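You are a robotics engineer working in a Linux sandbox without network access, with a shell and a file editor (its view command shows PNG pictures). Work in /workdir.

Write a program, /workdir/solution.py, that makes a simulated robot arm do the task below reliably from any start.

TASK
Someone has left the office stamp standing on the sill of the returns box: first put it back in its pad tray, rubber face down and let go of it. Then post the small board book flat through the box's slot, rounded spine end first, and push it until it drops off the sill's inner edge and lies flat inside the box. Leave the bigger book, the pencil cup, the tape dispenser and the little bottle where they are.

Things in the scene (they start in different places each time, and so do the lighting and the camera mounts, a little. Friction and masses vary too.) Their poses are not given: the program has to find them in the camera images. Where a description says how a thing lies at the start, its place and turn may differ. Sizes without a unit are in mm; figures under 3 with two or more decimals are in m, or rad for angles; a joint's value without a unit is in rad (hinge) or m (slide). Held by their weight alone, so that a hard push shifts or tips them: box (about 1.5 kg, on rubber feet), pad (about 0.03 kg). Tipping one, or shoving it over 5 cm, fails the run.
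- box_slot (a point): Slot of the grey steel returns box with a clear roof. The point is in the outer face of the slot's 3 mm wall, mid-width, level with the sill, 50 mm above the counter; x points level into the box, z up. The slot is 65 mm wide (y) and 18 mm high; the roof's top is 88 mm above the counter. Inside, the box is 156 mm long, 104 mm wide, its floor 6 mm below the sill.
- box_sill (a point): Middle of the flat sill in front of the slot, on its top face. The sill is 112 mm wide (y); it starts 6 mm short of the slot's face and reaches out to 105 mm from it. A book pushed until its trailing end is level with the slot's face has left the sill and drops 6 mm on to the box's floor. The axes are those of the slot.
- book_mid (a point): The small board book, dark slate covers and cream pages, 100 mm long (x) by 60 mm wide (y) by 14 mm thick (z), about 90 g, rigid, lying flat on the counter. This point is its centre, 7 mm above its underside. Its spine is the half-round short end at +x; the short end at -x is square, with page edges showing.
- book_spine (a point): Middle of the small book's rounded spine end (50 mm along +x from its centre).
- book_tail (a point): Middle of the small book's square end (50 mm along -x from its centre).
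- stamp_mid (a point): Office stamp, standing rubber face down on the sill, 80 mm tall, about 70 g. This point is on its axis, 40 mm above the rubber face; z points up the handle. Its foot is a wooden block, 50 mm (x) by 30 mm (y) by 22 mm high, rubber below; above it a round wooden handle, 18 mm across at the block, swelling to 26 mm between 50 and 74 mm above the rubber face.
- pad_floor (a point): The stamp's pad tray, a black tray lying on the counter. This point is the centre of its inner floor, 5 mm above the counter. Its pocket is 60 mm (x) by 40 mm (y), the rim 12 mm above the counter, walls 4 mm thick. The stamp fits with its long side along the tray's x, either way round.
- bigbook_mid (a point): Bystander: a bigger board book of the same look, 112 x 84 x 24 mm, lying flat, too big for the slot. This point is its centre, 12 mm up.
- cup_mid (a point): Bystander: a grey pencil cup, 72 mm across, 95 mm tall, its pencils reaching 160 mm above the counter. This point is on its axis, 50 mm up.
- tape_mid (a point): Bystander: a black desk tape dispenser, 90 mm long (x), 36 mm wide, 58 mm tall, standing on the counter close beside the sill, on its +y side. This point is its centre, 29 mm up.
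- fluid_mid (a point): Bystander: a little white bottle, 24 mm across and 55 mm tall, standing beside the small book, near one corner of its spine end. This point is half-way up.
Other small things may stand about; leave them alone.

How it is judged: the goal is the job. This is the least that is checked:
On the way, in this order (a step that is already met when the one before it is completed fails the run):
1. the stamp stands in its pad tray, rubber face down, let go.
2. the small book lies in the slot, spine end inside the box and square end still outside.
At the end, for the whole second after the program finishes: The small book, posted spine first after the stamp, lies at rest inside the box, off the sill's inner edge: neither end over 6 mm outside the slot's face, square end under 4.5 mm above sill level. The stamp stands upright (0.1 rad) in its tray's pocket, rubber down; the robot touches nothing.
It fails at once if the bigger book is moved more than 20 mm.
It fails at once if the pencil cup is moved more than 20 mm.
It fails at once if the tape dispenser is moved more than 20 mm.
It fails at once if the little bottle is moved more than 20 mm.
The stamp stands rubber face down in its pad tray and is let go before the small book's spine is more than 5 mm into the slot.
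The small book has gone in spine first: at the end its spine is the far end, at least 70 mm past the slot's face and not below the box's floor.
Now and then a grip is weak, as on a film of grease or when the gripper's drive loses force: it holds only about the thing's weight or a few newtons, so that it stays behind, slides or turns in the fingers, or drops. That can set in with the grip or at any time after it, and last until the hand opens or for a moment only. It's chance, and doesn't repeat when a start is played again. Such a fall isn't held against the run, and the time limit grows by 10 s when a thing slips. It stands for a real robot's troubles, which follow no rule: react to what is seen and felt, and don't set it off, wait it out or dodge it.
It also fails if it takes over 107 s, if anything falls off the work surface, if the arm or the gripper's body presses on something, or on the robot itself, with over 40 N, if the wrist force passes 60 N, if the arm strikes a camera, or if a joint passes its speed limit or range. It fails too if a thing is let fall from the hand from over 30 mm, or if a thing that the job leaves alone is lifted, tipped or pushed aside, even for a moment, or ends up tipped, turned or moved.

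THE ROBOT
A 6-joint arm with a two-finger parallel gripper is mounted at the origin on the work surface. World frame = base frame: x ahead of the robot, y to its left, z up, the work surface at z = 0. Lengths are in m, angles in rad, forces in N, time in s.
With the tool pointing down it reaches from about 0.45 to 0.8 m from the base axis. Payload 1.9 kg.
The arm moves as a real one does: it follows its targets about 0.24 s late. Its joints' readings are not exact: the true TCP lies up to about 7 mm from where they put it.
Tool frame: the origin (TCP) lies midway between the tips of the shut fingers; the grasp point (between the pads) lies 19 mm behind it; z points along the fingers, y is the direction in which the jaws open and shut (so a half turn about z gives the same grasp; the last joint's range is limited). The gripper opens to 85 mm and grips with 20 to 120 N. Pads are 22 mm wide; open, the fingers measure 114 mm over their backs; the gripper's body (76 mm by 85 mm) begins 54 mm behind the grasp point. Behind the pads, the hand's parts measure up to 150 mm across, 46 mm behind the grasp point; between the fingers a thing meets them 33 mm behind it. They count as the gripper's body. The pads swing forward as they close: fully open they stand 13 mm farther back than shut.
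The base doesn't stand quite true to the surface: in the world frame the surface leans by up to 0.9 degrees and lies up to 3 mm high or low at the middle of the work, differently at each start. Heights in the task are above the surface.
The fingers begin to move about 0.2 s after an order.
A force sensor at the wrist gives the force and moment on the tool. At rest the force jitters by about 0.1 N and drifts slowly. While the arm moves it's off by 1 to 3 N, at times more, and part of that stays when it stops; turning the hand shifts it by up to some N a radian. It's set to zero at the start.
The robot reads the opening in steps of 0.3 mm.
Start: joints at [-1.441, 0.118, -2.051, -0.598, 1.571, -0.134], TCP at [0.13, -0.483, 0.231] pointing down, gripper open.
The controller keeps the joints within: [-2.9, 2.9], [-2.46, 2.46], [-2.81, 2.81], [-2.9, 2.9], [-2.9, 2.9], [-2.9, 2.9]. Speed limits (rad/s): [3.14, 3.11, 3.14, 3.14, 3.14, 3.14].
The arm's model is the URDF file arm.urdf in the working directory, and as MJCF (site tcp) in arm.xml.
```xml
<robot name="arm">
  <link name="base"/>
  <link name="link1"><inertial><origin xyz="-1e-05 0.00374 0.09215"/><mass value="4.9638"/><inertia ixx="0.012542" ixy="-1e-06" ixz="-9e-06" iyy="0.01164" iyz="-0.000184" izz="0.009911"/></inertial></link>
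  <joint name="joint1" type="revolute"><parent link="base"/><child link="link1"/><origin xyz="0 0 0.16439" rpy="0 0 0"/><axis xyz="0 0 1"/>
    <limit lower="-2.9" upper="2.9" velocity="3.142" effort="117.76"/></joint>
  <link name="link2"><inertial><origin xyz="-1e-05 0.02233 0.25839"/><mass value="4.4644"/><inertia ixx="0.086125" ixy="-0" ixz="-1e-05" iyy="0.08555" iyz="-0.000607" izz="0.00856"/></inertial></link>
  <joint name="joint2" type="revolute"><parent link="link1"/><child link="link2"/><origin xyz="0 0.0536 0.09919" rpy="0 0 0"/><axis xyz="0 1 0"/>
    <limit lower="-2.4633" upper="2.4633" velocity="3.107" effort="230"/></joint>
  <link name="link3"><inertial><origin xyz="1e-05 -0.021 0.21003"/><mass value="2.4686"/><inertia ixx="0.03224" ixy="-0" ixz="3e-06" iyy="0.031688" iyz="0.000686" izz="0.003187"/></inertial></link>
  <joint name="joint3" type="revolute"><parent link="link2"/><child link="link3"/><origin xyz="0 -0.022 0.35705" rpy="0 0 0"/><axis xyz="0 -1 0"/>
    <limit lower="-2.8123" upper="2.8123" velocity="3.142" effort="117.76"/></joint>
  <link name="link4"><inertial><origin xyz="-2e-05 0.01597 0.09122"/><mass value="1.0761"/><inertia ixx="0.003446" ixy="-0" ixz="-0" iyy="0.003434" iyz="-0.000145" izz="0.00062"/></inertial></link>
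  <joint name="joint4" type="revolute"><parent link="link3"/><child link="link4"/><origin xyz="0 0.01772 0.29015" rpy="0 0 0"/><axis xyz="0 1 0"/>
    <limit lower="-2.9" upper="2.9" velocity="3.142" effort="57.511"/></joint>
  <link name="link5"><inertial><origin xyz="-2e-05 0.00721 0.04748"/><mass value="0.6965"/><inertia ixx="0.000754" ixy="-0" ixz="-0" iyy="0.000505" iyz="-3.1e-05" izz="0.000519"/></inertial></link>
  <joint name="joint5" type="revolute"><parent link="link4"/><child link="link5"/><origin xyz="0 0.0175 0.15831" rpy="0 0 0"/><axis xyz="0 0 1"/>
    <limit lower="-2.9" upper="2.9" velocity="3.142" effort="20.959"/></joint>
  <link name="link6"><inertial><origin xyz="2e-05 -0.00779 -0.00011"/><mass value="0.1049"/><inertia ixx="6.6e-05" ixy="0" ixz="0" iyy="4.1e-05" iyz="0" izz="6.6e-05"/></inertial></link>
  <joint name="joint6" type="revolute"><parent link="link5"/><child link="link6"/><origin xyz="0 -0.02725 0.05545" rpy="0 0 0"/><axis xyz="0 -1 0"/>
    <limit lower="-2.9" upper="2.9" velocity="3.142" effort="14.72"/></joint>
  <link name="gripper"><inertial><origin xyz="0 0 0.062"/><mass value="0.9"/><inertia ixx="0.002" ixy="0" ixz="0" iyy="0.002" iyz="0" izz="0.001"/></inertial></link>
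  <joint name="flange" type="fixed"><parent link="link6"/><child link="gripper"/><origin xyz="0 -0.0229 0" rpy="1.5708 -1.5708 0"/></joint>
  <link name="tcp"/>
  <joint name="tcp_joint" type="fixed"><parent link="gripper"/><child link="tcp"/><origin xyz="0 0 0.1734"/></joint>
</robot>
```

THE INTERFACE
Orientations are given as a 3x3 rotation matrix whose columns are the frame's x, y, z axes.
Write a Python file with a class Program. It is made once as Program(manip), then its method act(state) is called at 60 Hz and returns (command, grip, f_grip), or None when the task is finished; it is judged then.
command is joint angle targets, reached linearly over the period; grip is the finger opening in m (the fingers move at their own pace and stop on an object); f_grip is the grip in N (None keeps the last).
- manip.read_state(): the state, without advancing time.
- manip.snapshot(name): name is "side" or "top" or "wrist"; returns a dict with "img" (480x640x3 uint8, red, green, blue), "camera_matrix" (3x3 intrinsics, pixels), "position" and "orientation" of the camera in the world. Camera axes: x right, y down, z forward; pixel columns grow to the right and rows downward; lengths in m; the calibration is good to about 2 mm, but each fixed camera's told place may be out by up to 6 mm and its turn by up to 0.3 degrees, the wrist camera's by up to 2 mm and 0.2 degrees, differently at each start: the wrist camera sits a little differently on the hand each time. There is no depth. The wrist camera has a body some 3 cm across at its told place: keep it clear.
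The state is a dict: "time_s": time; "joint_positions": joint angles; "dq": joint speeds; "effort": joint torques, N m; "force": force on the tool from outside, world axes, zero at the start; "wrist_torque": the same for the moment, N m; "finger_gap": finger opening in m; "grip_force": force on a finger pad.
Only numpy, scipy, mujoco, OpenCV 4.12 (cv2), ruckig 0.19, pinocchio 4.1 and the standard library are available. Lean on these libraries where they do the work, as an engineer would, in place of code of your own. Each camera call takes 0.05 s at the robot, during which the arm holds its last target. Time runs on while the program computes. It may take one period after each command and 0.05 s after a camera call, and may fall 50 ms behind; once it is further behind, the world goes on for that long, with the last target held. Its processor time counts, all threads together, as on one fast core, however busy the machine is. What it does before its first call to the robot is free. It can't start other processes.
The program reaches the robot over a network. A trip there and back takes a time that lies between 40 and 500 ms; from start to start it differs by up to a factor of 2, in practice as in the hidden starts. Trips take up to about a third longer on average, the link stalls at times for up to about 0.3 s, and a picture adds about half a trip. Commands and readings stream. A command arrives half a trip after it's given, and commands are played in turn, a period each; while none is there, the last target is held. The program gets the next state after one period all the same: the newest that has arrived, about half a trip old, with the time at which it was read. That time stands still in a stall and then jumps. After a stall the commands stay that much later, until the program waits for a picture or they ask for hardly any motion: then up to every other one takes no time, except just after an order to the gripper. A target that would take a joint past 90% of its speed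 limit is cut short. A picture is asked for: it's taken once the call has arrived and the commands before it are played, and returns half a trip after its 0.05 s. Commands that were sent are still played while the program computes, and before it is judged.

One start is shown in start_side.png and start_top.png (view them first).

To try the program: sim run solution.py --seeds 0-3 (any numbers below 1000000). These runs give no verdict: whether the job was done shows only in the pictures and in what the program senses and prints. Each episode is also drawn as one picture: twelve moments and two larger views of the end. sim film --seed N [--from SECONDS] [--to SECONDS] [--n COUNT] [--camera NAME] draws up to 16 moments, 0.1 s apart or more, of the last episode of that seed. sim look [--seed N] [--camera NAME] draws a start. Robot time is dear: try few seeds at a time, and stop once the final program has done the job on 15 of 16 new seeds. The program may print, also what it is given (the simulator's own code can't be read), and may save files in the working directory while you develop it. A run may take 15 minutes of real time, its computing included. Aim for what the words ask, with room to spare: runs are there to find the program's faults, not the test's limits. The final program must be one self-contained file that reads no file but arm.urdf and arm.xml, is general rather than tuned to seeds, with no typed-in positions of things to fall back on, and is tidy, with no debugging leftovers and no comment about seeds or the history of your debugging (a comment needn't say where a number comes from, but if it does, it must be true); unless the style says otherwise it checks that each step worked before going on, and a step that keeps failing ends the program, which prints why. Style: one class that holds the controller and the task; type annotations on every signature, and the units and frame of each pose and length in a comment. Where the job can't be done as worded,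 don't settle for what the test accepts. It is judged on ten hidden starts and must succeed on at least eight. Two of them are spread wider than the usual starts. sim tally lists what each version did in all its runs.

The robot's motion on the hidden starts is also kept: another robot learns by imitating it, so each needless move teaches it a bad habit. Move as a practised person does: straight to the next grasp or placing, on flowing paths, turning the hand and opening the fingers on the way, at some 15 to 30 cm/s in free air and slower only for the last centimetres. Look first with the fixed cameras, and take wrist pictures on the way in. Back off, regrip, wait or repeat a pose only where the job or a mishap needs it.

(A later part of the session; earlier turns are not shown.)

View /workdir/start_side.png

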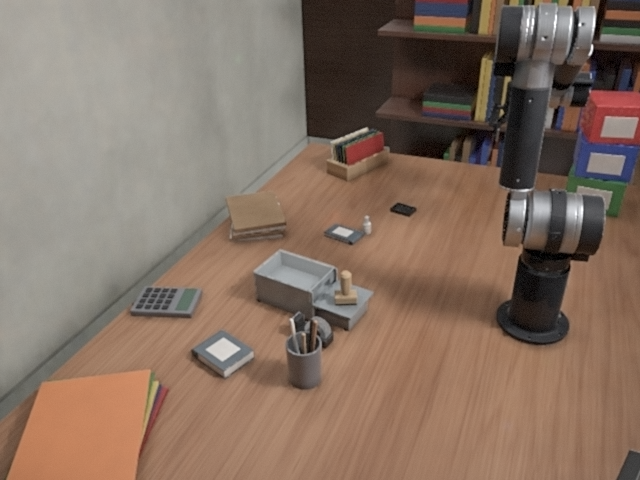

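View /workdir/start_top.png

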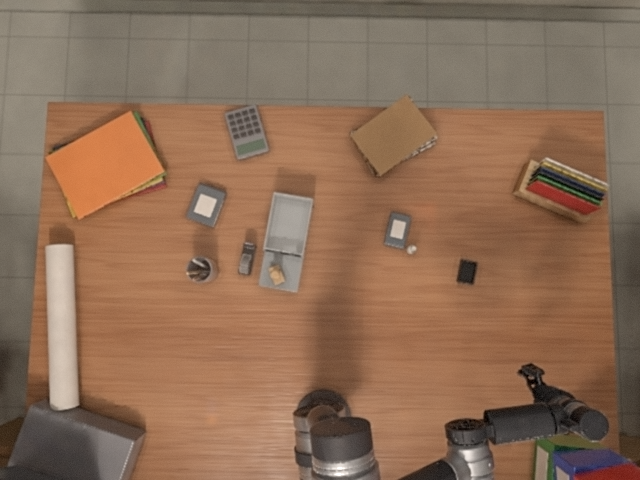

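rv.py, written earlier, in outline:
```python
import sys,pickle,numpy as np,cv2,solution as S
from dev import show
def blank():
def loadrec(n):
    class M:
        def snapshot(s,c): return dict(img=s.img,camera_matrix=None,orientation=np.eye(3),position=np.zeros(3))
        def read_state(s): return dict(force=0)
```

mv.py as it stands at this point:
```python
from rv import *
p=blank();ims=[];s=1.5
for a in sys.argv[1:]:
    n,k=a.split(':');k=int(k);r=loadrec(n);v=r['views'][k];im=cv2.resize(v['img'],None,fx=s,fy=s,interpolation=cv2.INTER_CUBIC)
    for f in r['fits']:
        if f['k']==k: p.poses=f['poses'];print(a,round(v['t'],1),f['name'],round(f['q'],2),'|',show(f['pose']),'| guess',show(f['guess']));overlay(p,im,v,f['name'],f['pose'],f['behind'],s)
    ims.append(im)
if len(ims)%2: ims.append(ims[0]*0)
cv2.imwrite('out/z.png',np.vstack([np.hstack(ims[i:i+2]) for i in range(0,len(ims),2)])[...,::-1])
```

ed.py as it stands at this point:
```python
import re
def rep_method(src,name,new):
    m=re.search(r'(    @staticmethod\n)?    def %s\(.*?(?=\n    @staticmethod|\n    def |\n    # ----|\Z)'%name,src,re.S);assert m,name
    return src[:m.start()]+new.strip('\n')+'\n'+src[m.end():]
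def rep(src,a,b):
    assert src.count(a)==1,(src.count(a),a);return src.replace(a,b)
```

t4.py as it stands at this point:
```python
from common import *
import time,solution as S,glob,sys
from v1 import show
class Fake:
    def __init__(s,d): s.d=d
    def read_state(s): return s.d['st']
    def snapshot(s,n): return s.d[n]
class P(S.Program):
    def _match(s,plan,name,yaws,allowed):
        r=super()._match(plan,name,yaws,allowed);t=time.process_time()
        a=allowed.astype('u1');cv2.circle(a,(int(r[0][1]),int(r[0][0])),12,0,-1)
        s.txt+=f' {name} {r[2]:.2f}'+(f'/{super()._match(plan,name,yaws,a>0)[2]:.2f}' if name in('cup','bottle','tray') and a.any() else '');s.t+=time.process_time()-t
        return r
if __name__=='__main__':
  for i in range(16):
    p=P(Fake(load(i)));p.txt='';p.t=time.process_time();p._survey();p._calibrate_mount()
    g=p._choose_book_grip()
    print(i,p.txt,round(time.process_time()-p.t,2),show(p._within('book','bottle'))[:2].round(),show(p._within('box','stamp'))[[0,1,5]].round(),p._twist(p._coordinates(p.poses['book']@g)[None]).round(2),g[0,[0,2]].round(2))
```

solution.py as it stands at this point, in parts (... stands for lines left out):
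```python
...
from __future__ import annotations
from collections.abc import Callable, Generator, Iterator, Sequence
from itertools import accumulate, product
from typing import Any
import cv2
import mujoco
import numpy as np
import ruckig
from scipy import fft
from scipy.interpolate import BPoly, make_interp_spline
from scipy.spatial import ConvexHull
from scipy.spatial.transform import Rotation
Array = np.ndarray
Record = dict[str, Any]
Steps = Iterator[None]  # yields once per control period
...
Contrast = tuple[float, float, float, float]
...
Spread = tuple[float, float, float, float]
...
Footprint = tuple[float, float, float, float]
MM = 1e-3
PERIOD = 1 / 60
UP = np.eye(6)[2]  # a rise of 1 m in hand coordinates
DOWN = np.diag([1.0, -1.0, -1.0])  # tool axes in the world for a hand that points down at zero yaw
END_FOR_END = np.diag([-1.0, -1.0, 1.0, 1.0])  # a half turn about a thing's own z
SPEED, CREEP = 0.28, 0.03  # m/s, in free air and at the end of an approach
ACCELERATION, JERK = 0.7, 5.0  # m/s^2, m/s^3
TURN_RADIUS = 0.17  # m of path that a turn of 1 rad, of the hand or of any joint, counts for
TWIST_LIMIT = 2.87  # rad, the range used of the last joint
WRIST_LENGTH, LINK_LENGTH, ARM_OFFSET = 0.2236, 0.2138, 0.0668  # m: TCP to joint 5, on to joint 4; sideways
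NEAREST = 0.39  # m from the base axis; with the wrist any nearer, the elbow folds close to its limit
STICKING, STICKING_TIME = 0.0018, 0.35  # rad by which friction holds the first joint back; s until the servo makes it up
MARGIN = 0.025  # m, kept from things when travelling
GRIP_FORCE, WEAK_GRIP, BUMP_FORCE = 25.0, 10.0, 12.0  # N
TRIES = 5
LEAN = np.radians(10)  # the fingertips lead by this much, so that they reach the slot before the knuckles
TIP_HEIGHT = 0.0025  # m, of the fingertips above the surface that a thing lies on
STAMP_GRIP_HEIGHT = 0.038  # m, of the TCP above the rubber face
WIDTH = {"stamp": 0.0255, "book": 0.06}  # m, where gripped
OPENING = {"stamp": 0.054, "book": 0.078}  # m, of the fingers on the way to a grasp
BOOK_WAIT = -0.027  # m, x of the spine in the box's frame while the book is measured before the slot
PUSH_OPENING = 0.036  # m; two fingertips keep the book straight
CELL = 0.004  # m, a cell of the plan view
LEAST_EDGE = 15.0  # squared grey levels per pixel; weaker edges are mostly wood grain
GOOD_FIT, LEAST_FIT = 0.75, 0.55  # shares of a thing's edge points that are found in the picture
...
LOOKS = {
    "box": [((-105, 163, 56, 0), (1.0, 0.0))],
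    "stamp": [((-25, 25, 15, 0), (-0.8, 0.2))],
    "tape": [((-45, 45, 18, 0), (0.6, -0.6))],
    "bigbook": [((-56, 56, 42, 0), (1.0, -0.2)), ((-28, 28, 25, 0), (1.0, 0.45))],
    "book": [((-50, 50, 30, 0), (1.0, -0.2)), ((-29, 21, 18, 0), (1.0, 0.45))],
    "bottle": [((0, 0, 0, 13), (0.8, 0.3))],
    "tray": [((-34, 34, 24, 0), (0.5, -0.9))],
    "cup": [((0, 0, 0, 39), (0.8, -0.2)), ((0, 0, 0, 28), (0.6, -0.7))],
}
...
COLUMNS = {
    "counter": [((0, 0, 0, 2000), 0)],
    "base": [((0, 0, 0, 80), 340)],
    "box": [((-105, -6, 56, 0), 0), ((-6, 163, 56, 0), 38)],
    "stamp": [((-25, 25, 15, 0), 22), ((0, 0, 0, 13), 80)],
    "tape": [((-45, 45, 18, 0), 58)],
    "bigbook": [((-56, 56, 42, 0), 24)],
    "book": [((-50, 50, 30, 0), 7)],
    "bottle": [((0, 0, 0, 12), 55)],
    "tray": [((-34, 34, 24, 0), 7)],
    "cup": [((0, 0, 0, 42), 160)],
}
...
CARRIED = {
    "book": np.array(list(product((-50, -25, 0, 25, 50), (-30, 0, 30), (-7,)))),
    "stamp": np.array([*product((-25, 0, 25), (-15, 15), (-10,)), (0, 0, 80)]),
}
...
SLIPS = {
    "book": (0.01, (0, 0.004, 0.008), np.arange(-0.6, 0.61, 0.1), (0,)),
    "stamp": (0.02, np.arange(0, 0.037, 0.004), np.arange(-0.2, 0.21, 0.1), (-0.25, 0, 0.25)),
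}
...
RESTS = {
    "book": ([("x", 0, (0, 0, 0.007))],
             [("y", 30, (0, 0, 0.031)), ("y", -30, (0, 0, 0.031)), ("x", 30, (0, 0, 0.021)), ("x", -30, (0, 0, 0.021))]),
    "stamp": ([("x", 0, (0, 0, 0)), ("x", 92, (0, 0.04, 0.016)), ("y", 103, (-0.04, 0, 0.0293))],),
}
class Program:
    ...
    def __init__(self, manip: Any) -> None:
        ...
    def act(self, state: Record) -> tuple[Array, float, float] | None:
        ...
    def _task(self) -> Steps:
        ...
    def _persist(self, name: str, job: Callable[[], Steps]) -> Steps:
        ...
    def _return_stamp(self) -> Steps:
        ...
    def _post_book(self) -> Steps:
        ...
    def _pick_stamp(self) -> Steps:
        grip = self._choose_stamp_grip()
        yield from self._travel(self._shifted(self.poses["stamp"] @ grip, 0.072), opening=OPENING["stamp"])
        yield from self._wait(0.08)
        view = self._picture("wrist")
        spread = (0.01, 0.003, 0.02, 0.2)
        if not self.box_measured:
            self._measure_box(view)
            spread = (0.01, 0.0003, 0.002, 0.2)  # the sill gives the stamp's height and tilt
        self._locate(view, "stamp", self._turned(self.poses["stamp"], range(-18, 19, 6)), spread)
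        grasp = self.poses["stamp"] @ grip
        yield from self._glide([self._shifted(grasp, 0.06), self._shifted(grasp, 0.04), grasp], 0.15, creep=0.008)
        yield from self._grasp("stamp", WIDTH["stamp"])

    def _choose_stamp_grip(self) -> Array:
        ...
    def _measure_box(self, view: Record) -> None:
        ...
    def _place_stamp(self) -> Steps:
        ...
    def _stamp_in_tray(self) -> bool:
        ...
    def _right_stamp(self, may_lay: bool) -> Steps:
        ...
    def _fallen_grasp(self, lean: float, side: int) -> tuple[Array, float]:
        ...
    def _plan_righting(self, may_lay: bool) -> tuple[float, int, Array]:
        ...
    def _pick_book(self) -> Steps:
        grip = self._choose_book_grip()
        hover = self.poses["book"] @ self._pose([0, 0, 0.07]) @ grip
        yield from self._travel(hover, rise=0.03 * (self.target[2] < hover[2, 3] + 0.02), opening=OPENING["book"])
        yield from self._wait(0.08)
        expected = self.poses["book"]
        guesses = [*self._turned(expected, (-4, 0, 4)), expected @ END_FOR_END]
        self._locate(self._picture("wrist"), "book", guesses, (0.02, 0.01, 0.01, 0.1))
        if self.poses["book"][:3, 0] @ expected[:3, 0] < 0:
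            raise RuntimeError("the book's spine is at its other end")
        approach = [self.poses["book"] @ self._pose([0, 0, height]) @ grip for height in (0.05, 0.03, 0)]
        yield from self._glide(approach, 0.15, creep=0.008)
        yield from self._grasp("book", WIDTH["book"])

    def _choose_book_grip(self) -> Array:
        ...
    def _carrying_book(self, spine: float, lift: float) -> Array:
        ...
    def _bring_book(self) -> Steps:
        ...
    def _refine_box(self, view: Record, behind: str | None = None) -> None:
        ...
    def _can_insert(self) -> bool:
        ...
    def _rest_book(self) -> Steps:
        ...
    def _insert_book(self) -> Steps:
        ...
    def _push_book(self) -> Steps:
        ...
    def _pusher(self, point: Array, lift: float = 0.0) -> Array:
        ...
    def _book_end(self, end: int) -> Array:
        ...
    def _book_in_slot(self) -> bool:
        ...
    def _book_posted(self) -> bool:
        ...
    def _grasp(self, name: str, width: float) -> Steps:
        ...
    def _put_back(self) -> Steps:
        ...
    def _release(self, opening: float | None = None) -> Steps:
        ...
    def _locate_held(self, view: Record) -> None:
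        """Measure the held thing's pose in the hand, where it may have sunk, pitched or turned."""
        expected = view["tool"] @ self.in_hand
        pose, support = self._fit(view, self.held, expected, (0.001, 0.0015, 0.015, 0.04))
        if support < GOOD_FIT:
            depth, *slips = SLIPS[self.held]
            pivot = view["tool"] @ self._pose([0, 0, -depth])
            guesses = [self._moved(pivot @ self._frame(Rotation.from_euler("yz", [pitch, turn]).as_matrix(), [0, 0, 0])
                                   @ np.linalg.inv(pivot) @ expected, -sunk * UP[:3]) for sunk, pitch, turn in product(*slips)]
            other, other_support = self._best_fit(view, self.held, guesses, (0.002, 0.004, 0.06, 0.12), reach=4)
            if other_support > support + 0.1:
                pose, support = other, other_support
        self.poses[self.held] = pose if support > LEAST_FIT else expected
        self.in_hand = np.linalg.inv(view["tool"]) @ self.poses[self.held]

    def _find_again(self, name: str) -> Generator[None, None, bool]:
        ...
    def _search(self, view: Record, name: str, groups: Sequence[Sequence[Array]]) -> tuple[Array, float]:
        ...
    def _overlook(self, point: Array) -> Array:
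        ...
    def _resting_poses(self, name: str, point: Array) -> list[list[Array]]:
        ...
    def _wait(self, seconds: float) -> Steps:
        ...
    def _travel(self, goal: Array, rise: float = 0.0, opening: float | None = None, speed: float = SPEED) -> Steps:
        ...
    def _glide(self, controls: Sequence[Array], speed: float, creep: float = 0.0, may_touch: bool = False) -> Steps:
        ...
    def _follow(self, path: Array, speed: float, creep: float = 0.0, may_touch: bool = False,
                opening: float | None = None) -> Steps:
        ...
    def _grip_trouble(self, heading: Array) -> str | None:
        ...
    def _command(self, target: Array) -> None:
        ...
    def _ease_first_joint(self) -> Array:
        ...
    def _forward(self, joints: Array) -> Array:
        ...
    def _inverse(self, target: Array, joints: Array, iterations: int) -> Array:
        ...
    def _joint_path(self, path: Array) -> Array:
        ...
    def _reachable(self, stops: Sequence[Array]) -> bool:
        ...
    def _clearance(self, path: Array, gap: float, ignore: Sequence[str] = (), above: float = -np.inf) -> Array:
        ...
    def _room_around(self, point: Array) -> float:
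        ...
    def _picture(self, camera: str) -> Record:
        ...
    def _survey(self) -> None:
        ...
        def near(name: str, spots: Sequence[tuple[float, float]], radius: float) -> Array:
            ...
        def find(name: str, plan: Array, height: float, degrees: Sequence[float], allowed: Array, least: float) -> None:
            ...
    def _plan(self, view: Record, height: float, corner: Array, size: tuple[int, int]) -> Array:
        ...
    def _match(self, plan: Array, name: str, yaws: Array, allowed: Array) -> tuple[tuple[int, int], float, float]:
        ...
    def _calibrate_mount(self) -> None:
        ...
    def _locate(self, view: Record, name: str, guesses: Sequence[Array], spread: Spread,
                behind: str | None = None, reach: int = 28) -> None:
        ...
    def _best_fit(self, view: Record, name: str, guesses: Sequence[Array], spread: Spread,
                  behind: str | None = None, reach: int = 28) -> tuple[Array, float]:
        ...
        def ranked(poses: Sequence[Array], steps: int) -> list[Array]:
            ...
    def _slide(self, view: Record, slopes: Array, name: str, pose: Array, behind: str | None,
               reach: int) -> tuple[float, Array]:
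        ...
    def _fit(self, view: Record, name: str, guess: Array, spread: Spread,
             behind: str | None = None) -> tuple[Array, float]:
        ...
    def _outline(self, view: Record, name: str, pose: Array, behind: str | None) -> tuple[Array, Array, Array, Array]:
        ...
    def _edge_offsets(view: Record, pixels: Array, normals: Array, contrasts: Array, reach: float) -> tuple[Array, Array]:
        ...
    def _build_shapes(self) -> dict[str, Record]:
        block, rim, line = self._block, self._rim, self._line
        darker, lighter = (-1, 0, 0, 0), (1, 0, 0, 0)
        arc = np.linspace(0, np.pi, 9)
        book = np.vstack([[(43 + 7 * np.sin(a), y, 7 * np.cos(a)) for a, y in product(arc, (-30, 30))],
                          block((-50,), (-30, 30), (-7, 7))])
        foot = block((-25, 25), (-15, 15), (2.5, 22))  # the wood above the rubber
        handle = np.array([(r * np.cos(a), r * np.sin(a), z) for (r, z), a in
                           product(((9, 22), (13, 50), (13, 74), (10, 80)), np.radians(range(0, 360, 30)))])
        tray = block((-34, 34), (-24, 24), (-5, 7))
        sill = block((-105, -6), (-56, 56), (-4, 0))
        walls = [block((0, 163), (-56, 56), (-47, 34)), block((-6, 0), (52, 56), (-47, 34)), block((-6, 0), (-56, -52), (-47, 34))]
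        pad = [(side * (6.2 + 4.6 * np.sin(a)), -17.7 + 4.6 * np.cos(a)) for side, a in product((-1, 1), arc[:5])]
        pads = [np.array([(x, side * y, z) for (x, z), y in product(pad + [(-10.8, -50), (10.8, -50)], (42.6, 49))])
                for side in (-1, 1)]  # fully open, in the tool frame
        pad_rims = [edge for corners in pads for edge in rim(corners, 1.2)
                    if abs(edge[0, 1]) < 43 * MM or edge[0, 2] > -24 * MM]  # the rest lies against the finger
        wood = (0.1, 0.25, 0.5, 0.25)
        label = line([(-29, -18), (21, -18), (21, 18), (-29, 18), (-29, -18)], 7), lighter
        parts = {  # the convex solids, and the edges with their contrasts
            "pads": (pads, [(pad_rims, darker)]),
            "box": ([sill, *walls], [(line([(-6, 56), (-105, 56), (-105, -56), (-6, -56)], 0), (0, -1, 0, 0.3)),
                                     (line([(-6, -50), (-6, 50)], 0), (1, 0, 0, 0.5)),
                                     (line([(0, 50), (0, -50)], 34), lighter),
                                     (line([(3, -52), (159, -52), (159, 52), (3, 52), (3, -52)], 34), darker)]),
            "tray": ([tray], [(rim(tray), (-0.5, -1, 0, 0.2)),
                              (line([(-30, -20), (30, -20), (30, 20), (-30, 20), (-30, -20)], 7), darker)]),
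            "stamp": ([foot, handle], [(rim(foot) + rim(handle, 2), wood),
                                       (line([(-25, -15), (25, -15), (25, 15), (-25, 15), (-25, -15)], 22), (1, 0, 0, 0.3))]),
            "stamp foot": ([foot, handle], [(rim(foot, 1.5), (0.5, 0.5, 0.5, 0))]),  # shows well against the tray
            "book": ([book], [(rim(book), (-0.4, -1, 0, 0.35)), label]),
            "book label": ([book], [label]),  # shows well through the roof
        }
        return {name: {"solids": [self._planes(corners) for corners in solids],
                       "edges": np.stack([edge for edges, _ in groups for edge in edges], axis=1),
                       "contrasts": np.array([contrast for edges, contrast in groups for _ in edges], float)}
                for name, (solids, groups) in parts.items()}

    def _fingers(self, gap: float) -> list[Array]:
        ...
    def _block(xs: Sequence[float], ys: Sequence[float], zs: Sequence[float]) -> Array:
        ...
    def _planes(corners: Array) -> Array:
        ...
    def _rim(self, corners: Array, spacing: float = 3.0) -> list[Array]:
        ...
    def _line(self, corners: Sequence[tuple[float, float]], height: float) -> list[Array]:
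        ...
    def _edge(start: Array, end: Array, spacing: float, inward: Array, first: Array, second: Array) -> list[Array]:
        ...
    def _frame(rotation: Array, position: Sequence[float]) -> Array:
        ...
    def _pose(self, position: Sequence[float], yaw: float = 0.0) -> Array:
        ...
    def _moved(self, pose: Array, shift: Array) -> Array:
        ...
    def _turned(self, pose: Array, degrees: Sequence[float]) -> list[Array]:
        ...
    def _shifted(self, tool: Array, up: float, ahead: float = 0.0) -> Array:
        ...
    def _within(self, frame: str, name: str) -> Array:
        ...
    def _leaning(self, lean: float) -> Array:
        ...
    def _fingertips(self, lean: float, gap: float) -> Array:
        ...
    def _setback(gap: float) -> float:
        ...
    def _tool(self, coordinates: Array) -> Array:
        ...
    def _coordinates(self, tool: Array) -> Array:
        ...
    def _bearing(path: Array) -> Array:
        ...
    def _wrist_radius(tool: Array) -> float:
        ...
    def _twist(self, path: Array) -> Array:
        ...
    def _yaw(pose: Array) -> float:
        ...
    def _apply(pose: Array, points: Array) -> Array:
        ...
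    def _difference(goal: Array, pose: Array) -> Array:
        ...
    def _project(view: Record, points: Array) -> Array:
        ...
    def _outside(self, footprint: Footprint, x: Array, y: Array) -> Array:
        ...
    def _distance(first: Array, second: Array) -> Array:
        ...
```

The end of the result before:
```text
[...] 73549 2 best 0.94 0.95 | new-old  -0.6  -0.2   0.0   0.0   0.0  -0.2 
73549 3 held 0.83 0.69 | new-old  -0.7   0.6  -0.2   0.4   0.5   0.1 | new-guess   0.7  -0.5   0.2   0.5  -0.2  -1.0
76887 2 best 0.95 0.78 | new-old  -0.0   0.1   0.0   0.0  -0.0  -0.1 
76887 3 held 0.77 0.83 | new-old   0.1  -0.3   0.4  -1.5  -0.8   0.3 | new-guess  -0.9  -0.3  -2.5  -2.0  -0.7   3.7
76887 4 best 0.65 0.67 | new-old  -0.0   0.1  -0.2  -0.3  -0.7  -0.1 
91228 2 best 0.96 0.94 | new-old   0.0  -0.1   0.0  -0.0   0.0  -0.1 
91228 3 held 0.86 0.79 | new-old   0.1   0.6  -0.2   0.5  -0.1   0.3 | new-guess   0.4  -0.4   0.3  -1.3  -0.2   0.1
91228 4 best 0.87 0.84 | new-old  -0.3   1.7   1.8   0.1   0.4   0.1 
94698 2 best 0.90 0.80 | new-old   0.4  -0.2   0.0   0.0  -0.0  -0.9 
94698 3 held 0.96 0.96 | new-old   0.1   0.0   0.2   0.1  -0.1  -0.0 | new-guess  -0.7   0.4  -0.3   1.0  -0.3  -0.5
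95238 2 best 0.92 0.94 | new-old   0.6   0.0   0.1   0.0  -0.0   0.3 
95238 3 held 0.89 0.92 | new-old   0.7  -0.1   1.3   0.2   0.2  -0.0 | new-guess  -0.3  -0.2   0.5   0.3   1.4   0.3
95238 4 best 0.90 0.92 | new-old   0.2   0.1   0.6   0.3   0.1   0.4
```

```bash
cd /workdir && cat > t10.py <<'E'
from rv import *
import glob,os
from itertools import product
from scipy.spatial.transform import Rotation
p=blank()
def d(a,b): e=p._difference(a,b);return ' '.join(f'{x:5.1f}' for x in np.r_[e[:3]*1000,np.degrees(e[3:])])
for fn in sorted(glob.glob('rec/*.pkl')):
    n=os.path.basename(fn)[:5];r=loadrec(n)
    for f in r['fits']:
        if f['name']not in('stamp','book') or 'guesses' in f or f['spread'][0]!=.001: continue
        v=r['views'][f['k']];p.poses=f['poses'];name=f['name'];expected=f['guess']
        pose,q=p._fit(v,name,expected,f['spread'])
        depth,*slips=S.SLIPS[name];pivot=v['tool']@p._pose([0,0,-depth])
        g=[p._moved(pivot@p._frame(Rotation.from_euler("yz",[a,b]).as_matrix(),[0,0,0])@np.linalg.inv(pivot)@expected,-s*S.UP[:3]) for s,a,b in product(*slips)]
        o,q2=p._best_fit(v,name,g,(0.002,0.004,0.06,0.12),reach=4)
        print(n,f['k'],name,f'{q:.2f} {q2:.2f}',d(pose,expected),'|',d(o,pose))
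E
python t10.py; python mv.py 73549:3 30371:3 76887:3 91228:3 >/dev/null
```

View /workdir/out/z.png

```text
01964 3 stamp 0.14 0.53   0.3   0.2  -0.0  -0.0   0.1   0.8 |  11.7 -10.3 -15.0  -6.9  -2.0  -0.1
01964 8 stamp 0.97 0.96  -0.2  -0.4  -0.2   0.2   1.0  -0.4 |  -0.3   0.1  -0.0   0.1   0.2   0.2
01964 15 book 0.93 0.93   0.1  -0.1  -0.0  -0.0   0.1   0.3 |   0.0  -0.1  -0.3  -0.2  -0.6   0.1
01964 17 book 0.87 0.87  -0.2  -0.0  -0.3   0.3   0.9  -0.2 |  -0.0   0.0   0.0   0.4   0.2  -0.0
17642 3 stamp 0.87 0.95  -1.1  -0.2  -1.3  -0.1   0.6  -0.5 |  -0.4   0.3   2.1   0.2   1.9  -0.5
17642 6 book 0.98 0.95  -0.4  -0.2  -1.0  -0.1   0.8  -0.3 |  -0.0  -0.0  -0.1  -0.6   0.5   0.1
22340 3 stamp 0.88 0.88  -0.4  -0.2  -0.7  -0.0   0.5   0.2 |  -0.1   0.0  -0.2  -0.1   0.0   0.0
22340 6 book 0.89 0.90  -0.2  -0.0  -0.6   0.5   0.8   0.0 |  -0.1   0.0  -0.2   0.3   0.2  -0.1
46087 7 stamp 0.82 0.67   2.2   0.0   0.9  -0.3  -0.4   0.8 |  -6.7  -0.9  -4.6  -4.5  11.7   1.1
46087 10 book 0.98 0.98   0.0  -0.0   0.1  -0.5   0.2  -0.3 |   0.0  -0.0  -0.0  -0.1  -0.1   0.0
46087 15 book 0.97 0.95  -0.6   0.0   0.2   0.2   0.6   0.1 |  -0.1  -0.0  -0.1  -0.2   0.2   0.0
49616 3 stamp 0.81 0.82   0.0  -0.2  -1.1  -0.1   0.1  -0.2 |   0.3  -0.0  -0.9   2.0  -4.2  -0.6
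49616 6 stamp 0.87 0.88  -0.0  -0.4  -0.1  -0.8   0.0  -0.3 |   0.0  -0.0   0.0  -0.1  -0.0   0.0
49616 15 book 0.92 0.94  -0.3  -0.2  -1.1   0.1   0.9   0.2 |   0.0   0.0  -0.0   0.1   0.2  -0.0
68620 3 stamp 0.82 0.85  -0.1  -0.1  -0.0   0.4   1.0  -0.3 |  -0.2   0.3   2.2   0.7   1.7  -0.5
68620 6 book 0.84 0.85  -0.0  -0.0  -0.1  -0.1   0.1  -0.1 |  -0.0  -0.0  -0.1  -0.2   0.2   0.0
73549 3 stamp 0.69 0.73   0.7  -0.5   0.2   0.5  -0.2  -1.0 |   0.3  -0.8   3.6  -2.7  -2.5  -0.0
73549 10 book 0.97 0.97   0.2  -0.2   0.8  -0.1   0.8  -0.1 |   0.0   0.0   0.0   0.1   0.2  -0.0
94698 3 stamp 0.96 0.96  -0.7   0.4  -0.3   1.0  -0.3  -0.5 |  -0.0  -0.1   0.8   0.4  -0.3  -0.0
94698 6 book 0.97 0.97   0.4  -0.3   0.4   0.3   1.1  -0.1 |  -0.0  -0.0  -0.1  -0.1   0.4  -0.0
```

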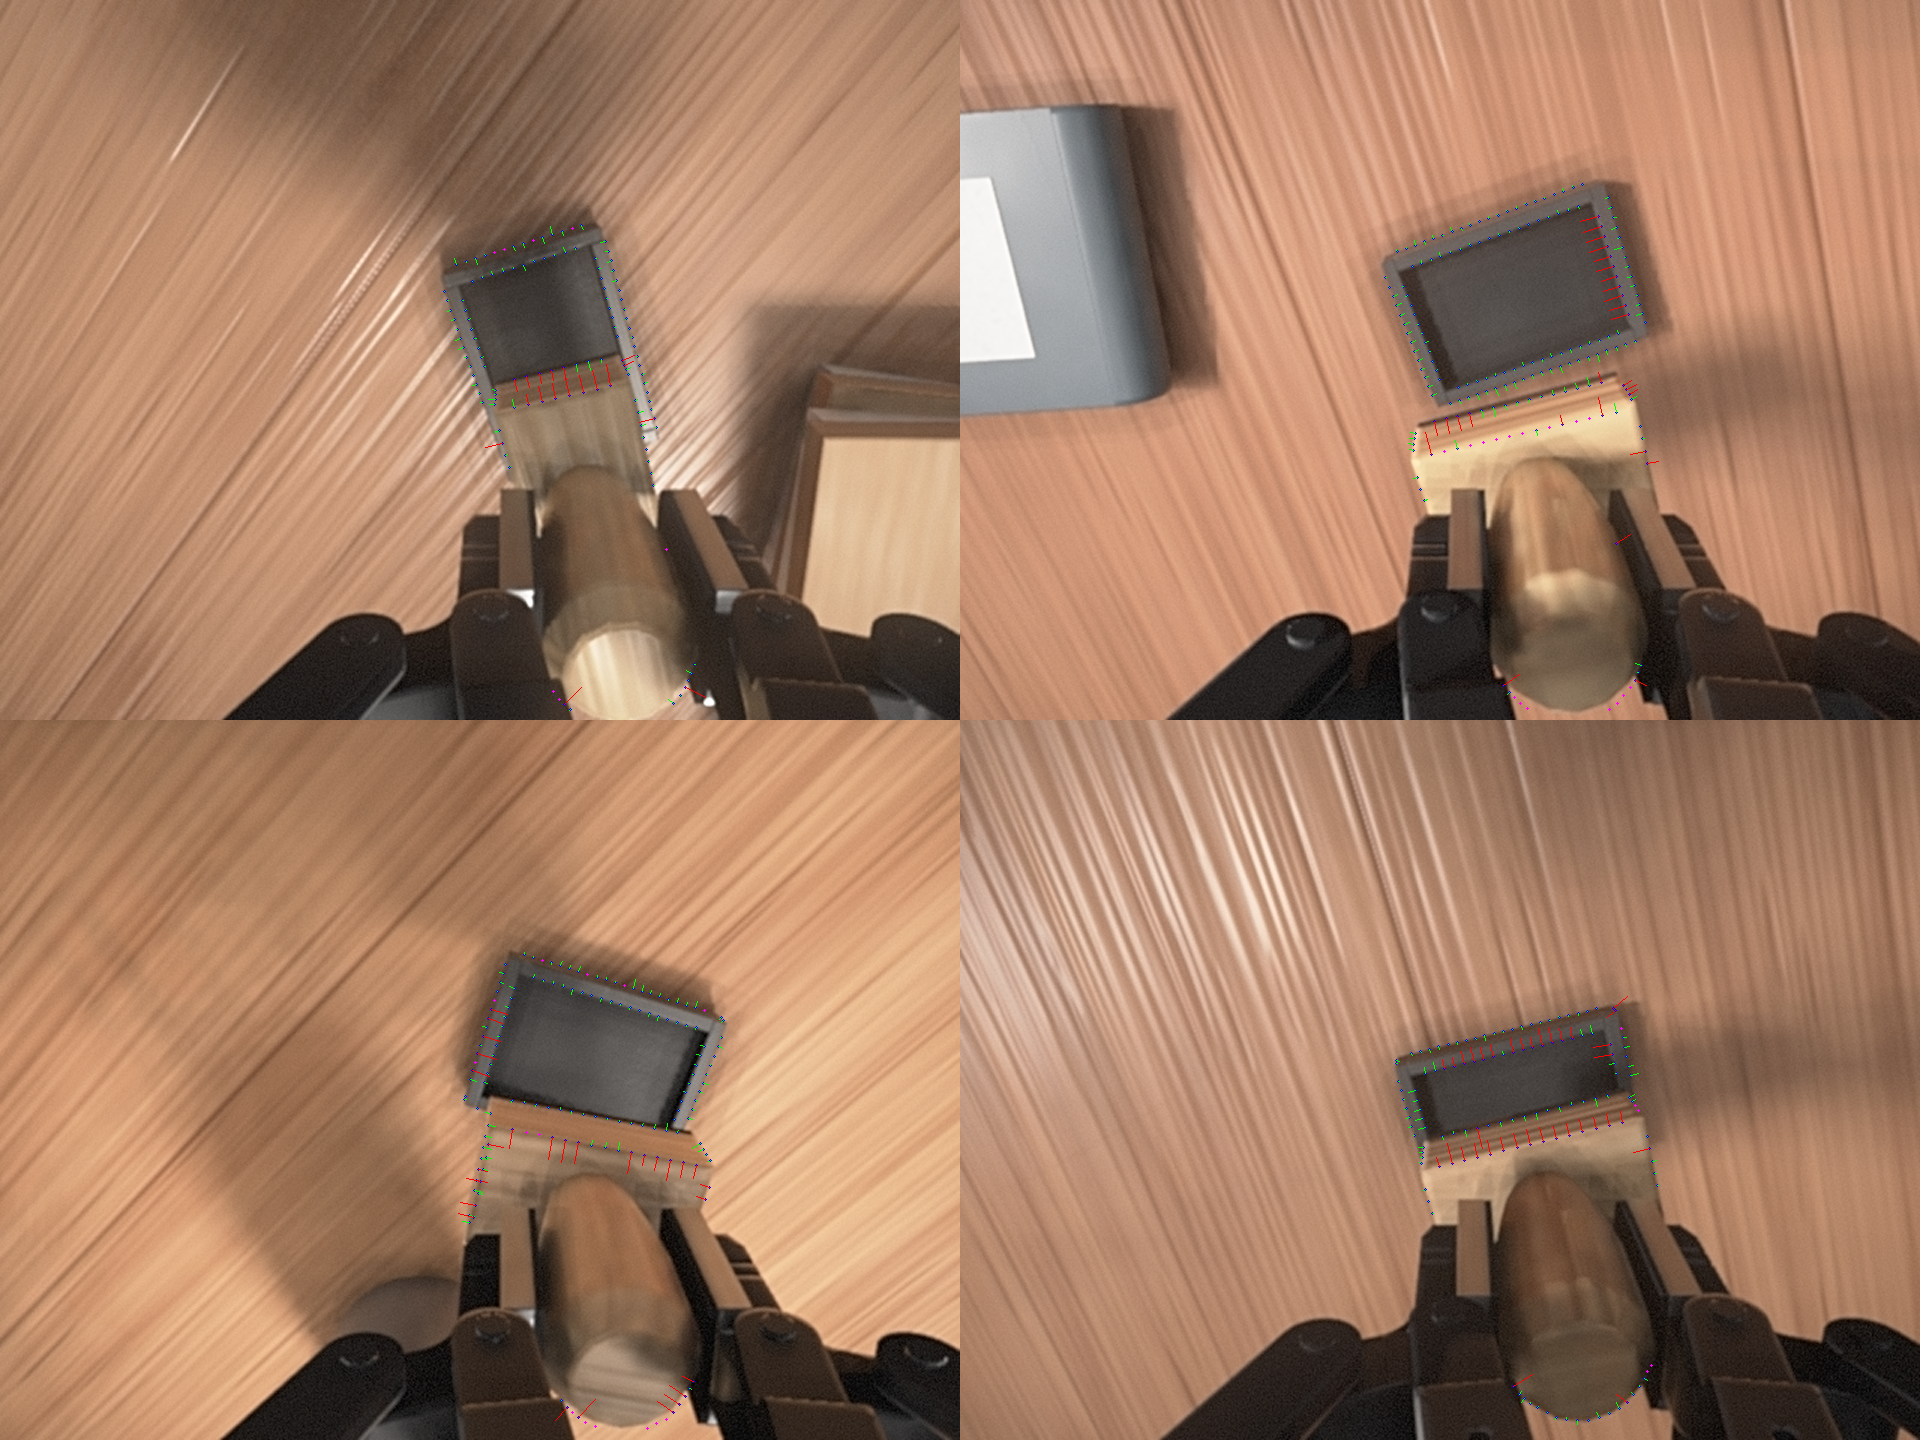

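```bash
cd /workdir && cat > t11.py <<'E'
from rv import *
import glob,os
recs=[loadrec(os.path.basename(fn)[:5]) for fn in sorted(glob.glob('rec/*.pkl'))]
src=open('solution.py').read()
for lo,hi,c in((2.5,22,.3),(2.5,22,.15),(3,22,.3),(4,22,.3),(2,22,.3),(3,21.5,.3)):
    ns={};exec(src.replace('(2.5, 22)',f'({lo}, {hi})').replace('-15)], 22), (1, 0, 0, 0.3)',f'-15)], {hi}), (1, 0, 0, {c})'),ns);P=ns['Program'];p=P.__new__(P);p.shapes=p._build_shapes();Q={2:[],3:[]};D=[]
    for r in recs:
        for f in r['fits']:
            if f['name']=='stamp' and f['k'] in(2,3) and f['q']>.7 and f['pose'][2,2]>.9 and f.get('reach',0)<40:
                p.poses=f['poses'];T,q=p._fit(r['views'][f['k']],'stamp',f['pose'] if f['k']==2 else f['guess'],f['spread'] if f['k']==2 else (0.001,0.0015,0.015,0.04));Q[f['k']].append(q)
    print(lo,hi,c,{k:(round(np.mean(v),3),round(min(v),2),len(v)) for k,v in Q.items()})
E
python t11.py
```

```text
2.5 22 0.3 {2: (np.float64(0.908), 0.77, 16), 3: (np.float64(0.847), 0.69, 14)}
2.5 22 0.15 {2: (np.float64(0.908), 0.77, 16), 3: (np.float64(0.841), 0.69, 14)}
3 22 0.3 {2: (np.float64(0.911), 0.75, 16), 3: (np.float64(0.862), 0.69, 14)}
4 22 0.3 {2: (np.float64(0.906), 0.75, 16), 3: (np.float64(0.867), 0.52, 14)}
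2 22 0.3 {2: (np.float64(0.909), 0.77, 16), 3: (np.float64(0.84), 0.7, 14)}
3 21.5 0.3 {2: (np.float64(0.913), 0.81, 16), 3: (np.float64(0.873), 0.58, 14)}
```

```bash
cd /workdir && python - <<'E'
from ed import *
s=open('solution.py').read()
s=rep(s,'(2.5, 22)','(3, 22)')
s=rep(s,'other_support > support + 0.1:','other_support > support + 0.15:')
s=rep(s,'spread = (0.01, 0.003, 0.02, 0.2)','spread = (0.01, 0.003, 0.008, 0.2)')
s=rep(s,'''        yield from self._travel(hover, rise=0.03 * (self.target[2] < hover[2, 3] + 0.02), opening=OPENING["book"])
''','''        just_let_go = self.target[2] < self.touched[2, 3] + 0.03
        yield from self._travel(hover, rise=0.03 * just_let_go, opening=OPENING["book"])
''')
open('solution.py','w').write(s)
E
python mock.py 0-60 None; python mock.py 0-20 "('book','drop',100)"|cut -c1-150; python mock.py 0-10 "('book','weak',10)";python mock.py 0-10 "('stamp','weak',10)"; python mock.py 0-10 "('stamp','drop',90)"|cut -c1-150; python t4.py | tail -5; awk 'length>130' solution.py; wc -l solution.py; python -m pyflakes solution.py
```

```bash
cd /workdir && sed -n 100,345p solution.py
```

```text
29 t 22 v 1.58 room 2 cup@11.7 q6 2.185 q3 -2.69 -1.14 Done: the stamp stands in its tray and the book lies in the box. | 
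None flagged 1 of 60 time [16.8 20.6 27. ]
3 t 25 v 1.47 room 30 base@18.9 q6 1.511 q3 -2.72 -1.57 At 13.1 s: the book slipped from the fingers. | Done: the stamp stands in its tray and the boo
5 t 27 v 0.88 room 2 bigbook@19.8 q6 1.274 q3 -2.31 -1.76 At 15.5 s: the book slipped from the fingers. | Done: the stamp stands in its tray and the b
10 t 27 v 1.65 room 5 bigbook@19.7 q6 1.577 q3 -2.19 -1.40 At 15.0 s: the book slipped from the fingers. | Done: the stamp stands in its tray and the 
('book', 'drop', 100) flagged 3 of 20 time [24.1 27.  29. ]
('book', 'weak', 10) flagged 0 of 10 time [22.6 25.3 27.1]
('stamp', 'weak', 10) flagged 0 of 10 time [23.5 25.9 27.4]
6 t 40 v 1.78 room -14 cup@12.3 q6 2.847 q3 -2.45 -1.21 At 6.3 s: the stamp slipped from the fingers. | Done: the stamp stands in its tray and the boo
('stamp', 'drop', 90) flagged 1 of 10 time [25.2 34.1 39.9]
11  box 0.86 box 0.87 stamp 0.75 stamp 0.76 tape 0.48 bigbook 0.94 bigbook 0.94 book 0.93 book 0.94 bottle 0.88/0.04 tray 0.86/0.43 tray 0.86 cup 0.66/0.35 0.36 [48. 49.] [-60.  -9.  59.] [-1.22] [1. 0.]
12  box 0.87 box 0.87 stamp 0.80 stamp 0.80 tape 0.02 bigbook 0.92 bigbook 0.93 book 0.88 book 0.89 bottle 0.51/0.04 tray 0.82/0.51 tray 0.82 cup 0.58/0.29 0.36 [49. 47.] [-54.   5.  29.] [-1.43] [0.98 0.17]
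13  box 0.86 box 0.88 stamp 0.66 stamp 0.67 tape 0.58 bigbook 0.92 bigbook 0.93 book 0.88 book 0.88 bottle 0.65/0.29 tray 0.85/0.49 tray 0.85 cup 0.65/0.40 0.35 [56. 64.] [-66. -16.  81.] [0.62] [0.98 0.17]
14  box 0.83 box 0.85 stamp 0.68 stamp 0.68 tape 0.22 bigbook 0.86 bigbook 0.88 book 0.90 book 0.90 bottle 0.70/0.03 tray 0.78/0.51 tray 0.78 cup 0.64/0.32 0.35 [46. 45.] [-60.  -8.  -1.] [-1.86] [0.98 0.17]
15  box 0.90 box 0.90 stamp 0.70 stamp 0.71 tape 0.58 bigbook 0.93 bigbook 0.93 book 0.93 book 0.93 bottle 0.72/0.04 tray 0.81/0.54 tray 0.82 cup 0.67/0.31 0.36 [44. 59.] [-68.   3. 125.] [2.71] [0.98 0.17]
                            if abs(place[4]) < 1.45 and abs(self._twist(place[None])[0]) < 2.8 and self._wrist_radius(self._tool(place)) > 0.5]
        return [[self._pose([*point[:2], level], yaw) @ self._frame(Rotation.from_euler(axis, tilt, degrees=True).as_matrix(), place)
        walls = [block((0, 163), (-56, 56), (-47, 34)), block((-6, 0), (52, 56), (-47, 34)), block((-6, 0), (-56, -52), (-47, 34))]
1104 solution.py
```

```text
    "stamp": np.array([*product((-25, 0, 25), (-15, 15), (-10,)), (0, 0, 80)]),
}
# How a thing can move in the fingers: the pivot's distance behind the TCP (m), how far it may
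# sink (m), pitch about the jaws' axis (rad) and turn about the fingers' axis (rad).
SLIPS = {
    "book": (0.01, (0, 0.004, 0.008), np.arange(-0.6, 0.61, 0.1), (0,)),
    "stamp": (0.02, np.arange(0, 0.037, 0.004), np.arange(-0.2, 0.21, 0.1), (-0.25, 0, 0.25)),
}
# How a fallen thing may lie: the axis and angle (degrees) of its tilt, and its origin (m) over the spot it lies on.
# The first group is tried on every level surface near by, the second only on the counter.
RESTS = {
    "book": ([("x", 0, (0, 0, 0.007))],
             [("y", 30, (0, 0, 0.031)), ("y", -30, (0, 0, 0.031)), ("x", 30, (0, 0, 0.021)), ("x", -30, (0, 0, 0.021))]),
    "stamp": ([("x", 0, (0, 0, 0)), ("x", 92, (0, 0.04, 0.016)), ("y", 103, (-0.04, 0, 0.0293))],),
}


class Program:
    """The controller and the task. A step that goes wrong raises RuntimeError and is tried again."""

    def __init__(self, manip: Any) -> None:
        self.arm = mujoco.MjModel.from_xml_path("arm.xml")
        self.arm_data = mujoco.MjData(self.arm)
        self.shapes = self._build_shapes()
        self.manip = manip
        self.state = manip.read_state()
        self.joints = self.state["joint_positions"].copy()  # commanded, rad
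        self.target = self._coordinates(self._forward(self.joints))  # commanded, hand coordinates
        self.last_bearing = self.joints[0]  # the first joint's last target, rad
        self.swing = self.settled_swing = 0.0  # the way it last turned, -1 to 1, and the same smoothed
        self.opening = 0.085  # commanded, m
        self.poses = {"base": np.eye(4), "counter": np.eye(4)}  # where things were last seen or put
        self.box_measured = False
        self.held: str | None = None
        self.in_hand = np.eye(4)  # pose of the held thing in the tool frame
        self.width = self.loose = 0.0  # m: the width gripped at the last grasp, and the opening before it
        self.touched = np.eye(4)  # the tool pose at the last grasp or release
        self.grip_failing = False
        self.dropped_at: Array | None = None  # world position of the hand when it lost a thing
        self.free_force = np.zeros(3)  # the wrist sensor's reading in free air, world axes
        self.told_mount = self.mount = np.eye(4)  # wrist camera in the tool frame, as told and as measured
        self.steps = self._task()

    def act(self, state: Record) -> tuple[Array, float, float] | None:
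        self.state = state
        try:
            next(self.steps)
        except StopIteration:
            return None
        except RuntimeError as reason:
            print(f"Stopped: {reason}.")
            return None
        return self._ease_first_joint(), self.opening, GRIP_FORCE

    # ---- The task ----

    def _task(self) -> Steps:
        self._survey()
        self._calibrate_mount()
        yield from self._persist("stamp", self._return_stamp)
        yield from self._persist("book", self._post_book)
        print("Done: the stamp stands in its tray and the book lies in the box.")

    def _persist(self, name: str, job: Callable[[], Steps]) -> Steps:
        """Do the job on a thing. After a mishap, find the thing again if need be and go on from there."""
        for attempt in range(TRIES):
            try:
                if self.grip_failing:
                    yield from self._put_back()
                if attempt and not self.held and not (yield from self._find_again(name)):
                    break
                yield from job()
                return
            except RuntimeError as mishap:
                print(f"At {self.state['time_s']:.1f} s: {mishap}.")
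        else:
            raise RuntimeError(f"the {name} is not in its place after {TRIES} tries")
        raise RuntimeError(f"the {name} is nowhere to be seen")

    def _return_stamp(self) -> Steps:
        if not self.held:
            if self._stamp_in_tray():
                return
            for may_lay in (True, False):
                if self.poses["stamp"][2, 2] < 0.7:
                    yield from self._right_stamp(may_lay)
            yield from self._pick_stamp()
        yield from self._place_stamp()

    def _post_book(self) -> Steps:
        if not self.held and self._book_in_slot():
            if self._book_posted():
                return
            yield from self._travel(self._pusher(self._book_end(-1) - [0.01, 0, 0], 0.03), opening=PUSH_OPENING)
            yield from self._glide([self._pusher(self._book_end(-1) - [0.01, 0, 0], 0.002)], 0.1)
        else:
            if not self.held:
                yield from self._pick_book()
            yield from self._bring_book()
            if not self._can_insert():
                yield from self._rest_book()
                yield from self._pick_book()
                yield from self._bring_book()
            yield from self._insert_book()
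        yield from self._push_book()

    # ---- The stamp ----

    def _pick_stamp(self) -> Steps:
        grip = self._choose_stamp_grip()
        yield from self._travel(self._shifted(self.poses["stamp"] @ grip, 0.072), opening=OPENING["stamp"])
        yield from self._wait(0.08)
        view = self._picture("wrist")
        spread = (0.01, 0.003, 0.008, 0.2)
        if not self.box_measured:
            self._measure_box(view)
            spread = (0.01, 0.0003, 0.002, 0.2)  # the sill gives the stamp's height and tilt
        self._locate(view, "stamp", self._turned(self.poses["stamp"], range(-18, 19, 6)), spread)
        grasp = self.poses["stamp"] @ grip
        yield from self._glide([self._shifted(grasp, 0.06), self._shifted(grasp, 0.04), grasp], 0.15, creep=0.008)
        yield from self._grasp("stamp", WIDTH["stamp"])

    def _choose_stamp_grip(self) -> Array:
        """Tool pose in the stamp's frame: across two flats of the handle, with little turning and room at both ends."""
        book_yaw = self._coordinates(self.poses["book"] @ self._choose_book_grip())[3]
        options = []
        for turn, tray in product(np.radians(range(15, 360, 30)), self._turned(self.poses["tray"], (0, 180))):
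            grip = self._pose([0, 0, STAMP_GRIP_HEIGHT], turn) @ self._leaning(0)
            ends = np.array([self._coordinates(self.poses["stamp"] @ grip), self._coordinates(tray @ grip)])
            pick_yaw, place_yaw = ends[:, 3]
            turning = abs(pick_yaw - self.target[3]) + 1.3 * abs(place_yaw - pick_yaw) + abs(book_yaw - place_yaw)
            askew = 0 if self.box_measured else (pick_yaw - self._yaw(self.poses["box"])) ** 2
            crowding = np.maximum(MARGIN - self._clearance(ends, OPENING["stamp"], ("stamp",)), 0).sum()
            strain = max(0, np.abs(self._twist(ends)).max() - 2.6)
            options.append((turning + 1.5 * askew + 300 * crowding + 20 * strain, grip, tray))
        _, grip, self.poses["tray"] = min(options, key=lambda option: option[0])
        return grip

    def _measure_box(self, view: Record) -> None:
        """Locate the box, and correct the top camera's other findings by as much."""
        rough = self.poses["box"]
        self._locate(view, "box", self._turned(rough, (-4, 0, 4)), (0.02, 0.01, 0.01, 0.1), behind="stamp")
        for name in self.poses.keys() - {"base", "box", "stamp"}:
            self.poses[name] = self._moved(self.poses[name], (self.poses["box"] - rough)[:3, 3])
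        self.poses["stamp"] = self.poses["box"] @ np.linalg.inv(rough) @ self.poses["stamp"]
        self.box_measured = True

    def _place_stamp(self) -> Steps:
        hover = self._shifted(self.poses["tray"] @ np.linalg.inv(self.in_hand), 0.05, ahead=-0.022)
        yield from self._travel(hover, rise=0.025)
        yield from self._wait(0.08)
        view = self._picture("wrist")
        self._locate_held(view)
        self._locate(view, "tray", self._turned(self.poses["tray"], (-5, 0, 5)), (0.02, 0.01, 0.01, 0.1), behind="stamp")
        seat = self._shifted(self.poses["tray"] @ np.linalg.inv(self.in_hand), 0.0005)
        yield from self._glide([self._shifted(seat, 0.035), self._shifted(seat, 0.025), seat], 0.1, creep=0.008, may_touch=True)
        yield from self._release()
        yield from self._wait(0.12)
        self._locate(self._picture("wrist"), "stamp foot", [self.poses["stamp"]], (0.003, 0.001, 0.01, 0.05), reach=8)
        if not self._stamp_in_tray():
            raise RuntimeError("the stamp is not seated in the tray")

    def _stamp_in_tray(self) -> bool:
        stamp = self._within("tray", "stamp")
        corners = self._apply(stamp, self._block((-25, 25), (-15, 15), (0,)) * MM)  # in the tray's frame
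        return bool(stamp[2, 2] > np.cos(0.08) and (np.abs(corners) < [0.0315, 0.0215, 0.0055]).all())

    def _right_stamp(self, may_lay: bool) -> Steps:
        """Take a fallen stamp with a slanting hand and stand it on a free spot, or else lay it where that is easier."""
        lean, side, rest = self._plan_righting(may_lay)
        grasp, width = self._fallen_grasp(lean, side)
        yield from self._travel(self._shifted(grasp, 0.05), opening=width + 0.022, speed=0.2)
        yield from self._wait(0.2)
        self._locate(self._picture("wrist"), "stamp", [self.poses["stamp"]], (0.005, 0.003, 0.03, 0.05))
        grasp, width = self._fallen_grasp(lean, side)
        yield from self._glide([self._shifted(grasp, 0.03), grasp], 0.08, creep=0.008, may_touch=True)
        yield from self._grasp("stamp", width)
        seat = rest @ np.linalg.inv(self.in_hand)
        try:
            yield from self._travel(self._shifted(seat, 0.03), rise=0.03, speed=0.2)
            yield from self._glide([self._shifted(seat, 0.001)], CREEP, may_touch=True)
        except RuntimeError:
            self.grip_failing = bool(self.held)
            raise
        yield from self._release()
        yield from self._glide([self._shifted(self._tool(self.target), 0.06)], 0.15)

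    def _fallen_grasp(self, lean: float, side: int) -> tuple[Array, float]:
        """Tool pose on a fallen stamp, and the width gripped; the camera is on the foot's side if side is 1.

        With a lean above zero the fingers take the handle and slant towards the foot, otherwise the reverse.
        """
        stamp = self.poses["stamp"]
        heading = np.arctan2(-side * stamp[1, 2], -side * stamp[0, 2])
        surface = self._apply(stamp, np.array([0, 0, 0.06])) - [0, 0, 0.0145]  # under the handle's swell
        if lean > 0:
            along, width = (0.0135 - TIP_HEIGHT - 0.011 * np.sin(lean)) * np.tan(lean), WIDTH["stamp"]
        else:
            along, width = 0.047 + 0.01 * np.tan(lean), 0.03 if abs(stamp[2, 0]) > 0.7 else 0.05
        return (self._pose(surface, heading) @ self._pose([side * along, 0, 0.001]) @ self._fingertips(side * lean, width)), width

    def _plan_righting(self, may_lay: bool) -> tuple[float, int, Array]:
        """The lean and side for _fallen_grasp, and the pose to leave the stamp in."""
        stamp, level = self.poses["stamp"], self.poses["counter"][2, 3]
        spots = [self._pose([r * np.cos(a), r * np.sin(a), level], a)
                 for r, a in product((0.44, 0.5, 0.56), np.arange(-1, 1.01, 0.1))]
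        spots = [spot for spot in spots if self._room_around(spot[:3, 3]) > 0.06]
        lying = (self._pose([0, 0, 0.0145], -np.arctan2(stamp[1, 2], stamp[0, 2]))  # along x, the handle's swell at the origin
                 @ self._frame(stamp[:3, :3], -0.06 * stamp[:3, 2]))
        stands = np.array([rest for spot in spots for rest in self._turned(spot, range(0, 360, 30))])
        lays = np.array([rest @ lying for spot in spots if self._room_around(spot[:3, 3]) > 0.08
                         for rest in self._turned(spot, (-90, 0, 90))])
        for rests, leans in [(stands, (12, 22, 32, 45, 58)), (lays, (-45, -30, -15, 0, 12, 32))][:1 + may_lay]:
            options = []
            for lean, side in product(np.radians(leans), (1, -1)):
                grasp, width = self._fallen_grasp(lean, side)
                pick = self._coordinates(grasp)
                if abs(self._twist(pick[None])[0]) > 2.8 or not self._reachable([pick + 0.05 * UP, pick]):
                    continue
                places = np.array([self._coordinates(tool) for tool in rests @ np.linalg.inv(stamp) @ grasp])
                room = self._clearance(np.vstack([pick, places]), width + 0.022, ("stamp",))
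                crowding = np.maximum(0.015 - room, 0).sum(axis=1)
                costs = (500 * (crowding[0] + crowding[1:]) + 8 * np.linalg.norm((rests - stamp)[:, :2, 3], axis=1)
                         + 0.5 * (np.abs(places[:, 3] - pick[3]) + abs(pick[3] - self.target[3])) + 3 * (lean - np.pi / 4) ** 2)
                options += [(cost, lean, side, rest, pick, place) for cost, rest, place in zip(costs, rests, places)
                            if abs(place[4]) < 1.45 and abs(self._twist(place[None])[0]) < 2.8 and self._wrist_radius(self._tool(place)) > 0.5]
            for _, lean, side, rest, pick, place in sorted(options, key=lambda option: option[0])[:60]:
                if self._reachable([pick + 0.06 * UP, place + 0.06 * UP, place]):
                    return lean, side, rest
        raise RuntimeError("the fallen stamp lies where the hand cannot take it")

    # ---- The book ----

    def _pick_book(self) -> Steps:
        grip = self._choose_book_grip()
        hover = self.poses["book"] @ self._pose([0, 0, 0.07]) @ grip
        just_let_go = self.target[2] < self.touched[2, 3] + 0.03
        yield from self._travel(hover, rise=0.03 * just_let_go, opening=OPENING["book"])
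        yield from self._wait(0.08)
        expected = self.poses["book"]
        guesses = [*self._turned(expected, (-4, 0, 4)), expected @ END_FOR_END]
        self._locate(self._picture("wrist"), "book", guesses, (0.02, 0.01, 0.01, 0.1))
        if self.poses["book"][:3, 0] @ expected[:3, 0] < 0:
            raise RuntimeError("the book's spine is at its other end")
        approach = [self.poses["book"] @ self._pose([0, 0, height]) @ grip for height in (0.05, 0.03, 0)]
        yield from self._glide(approach, 0.15, creep=0.008)
```

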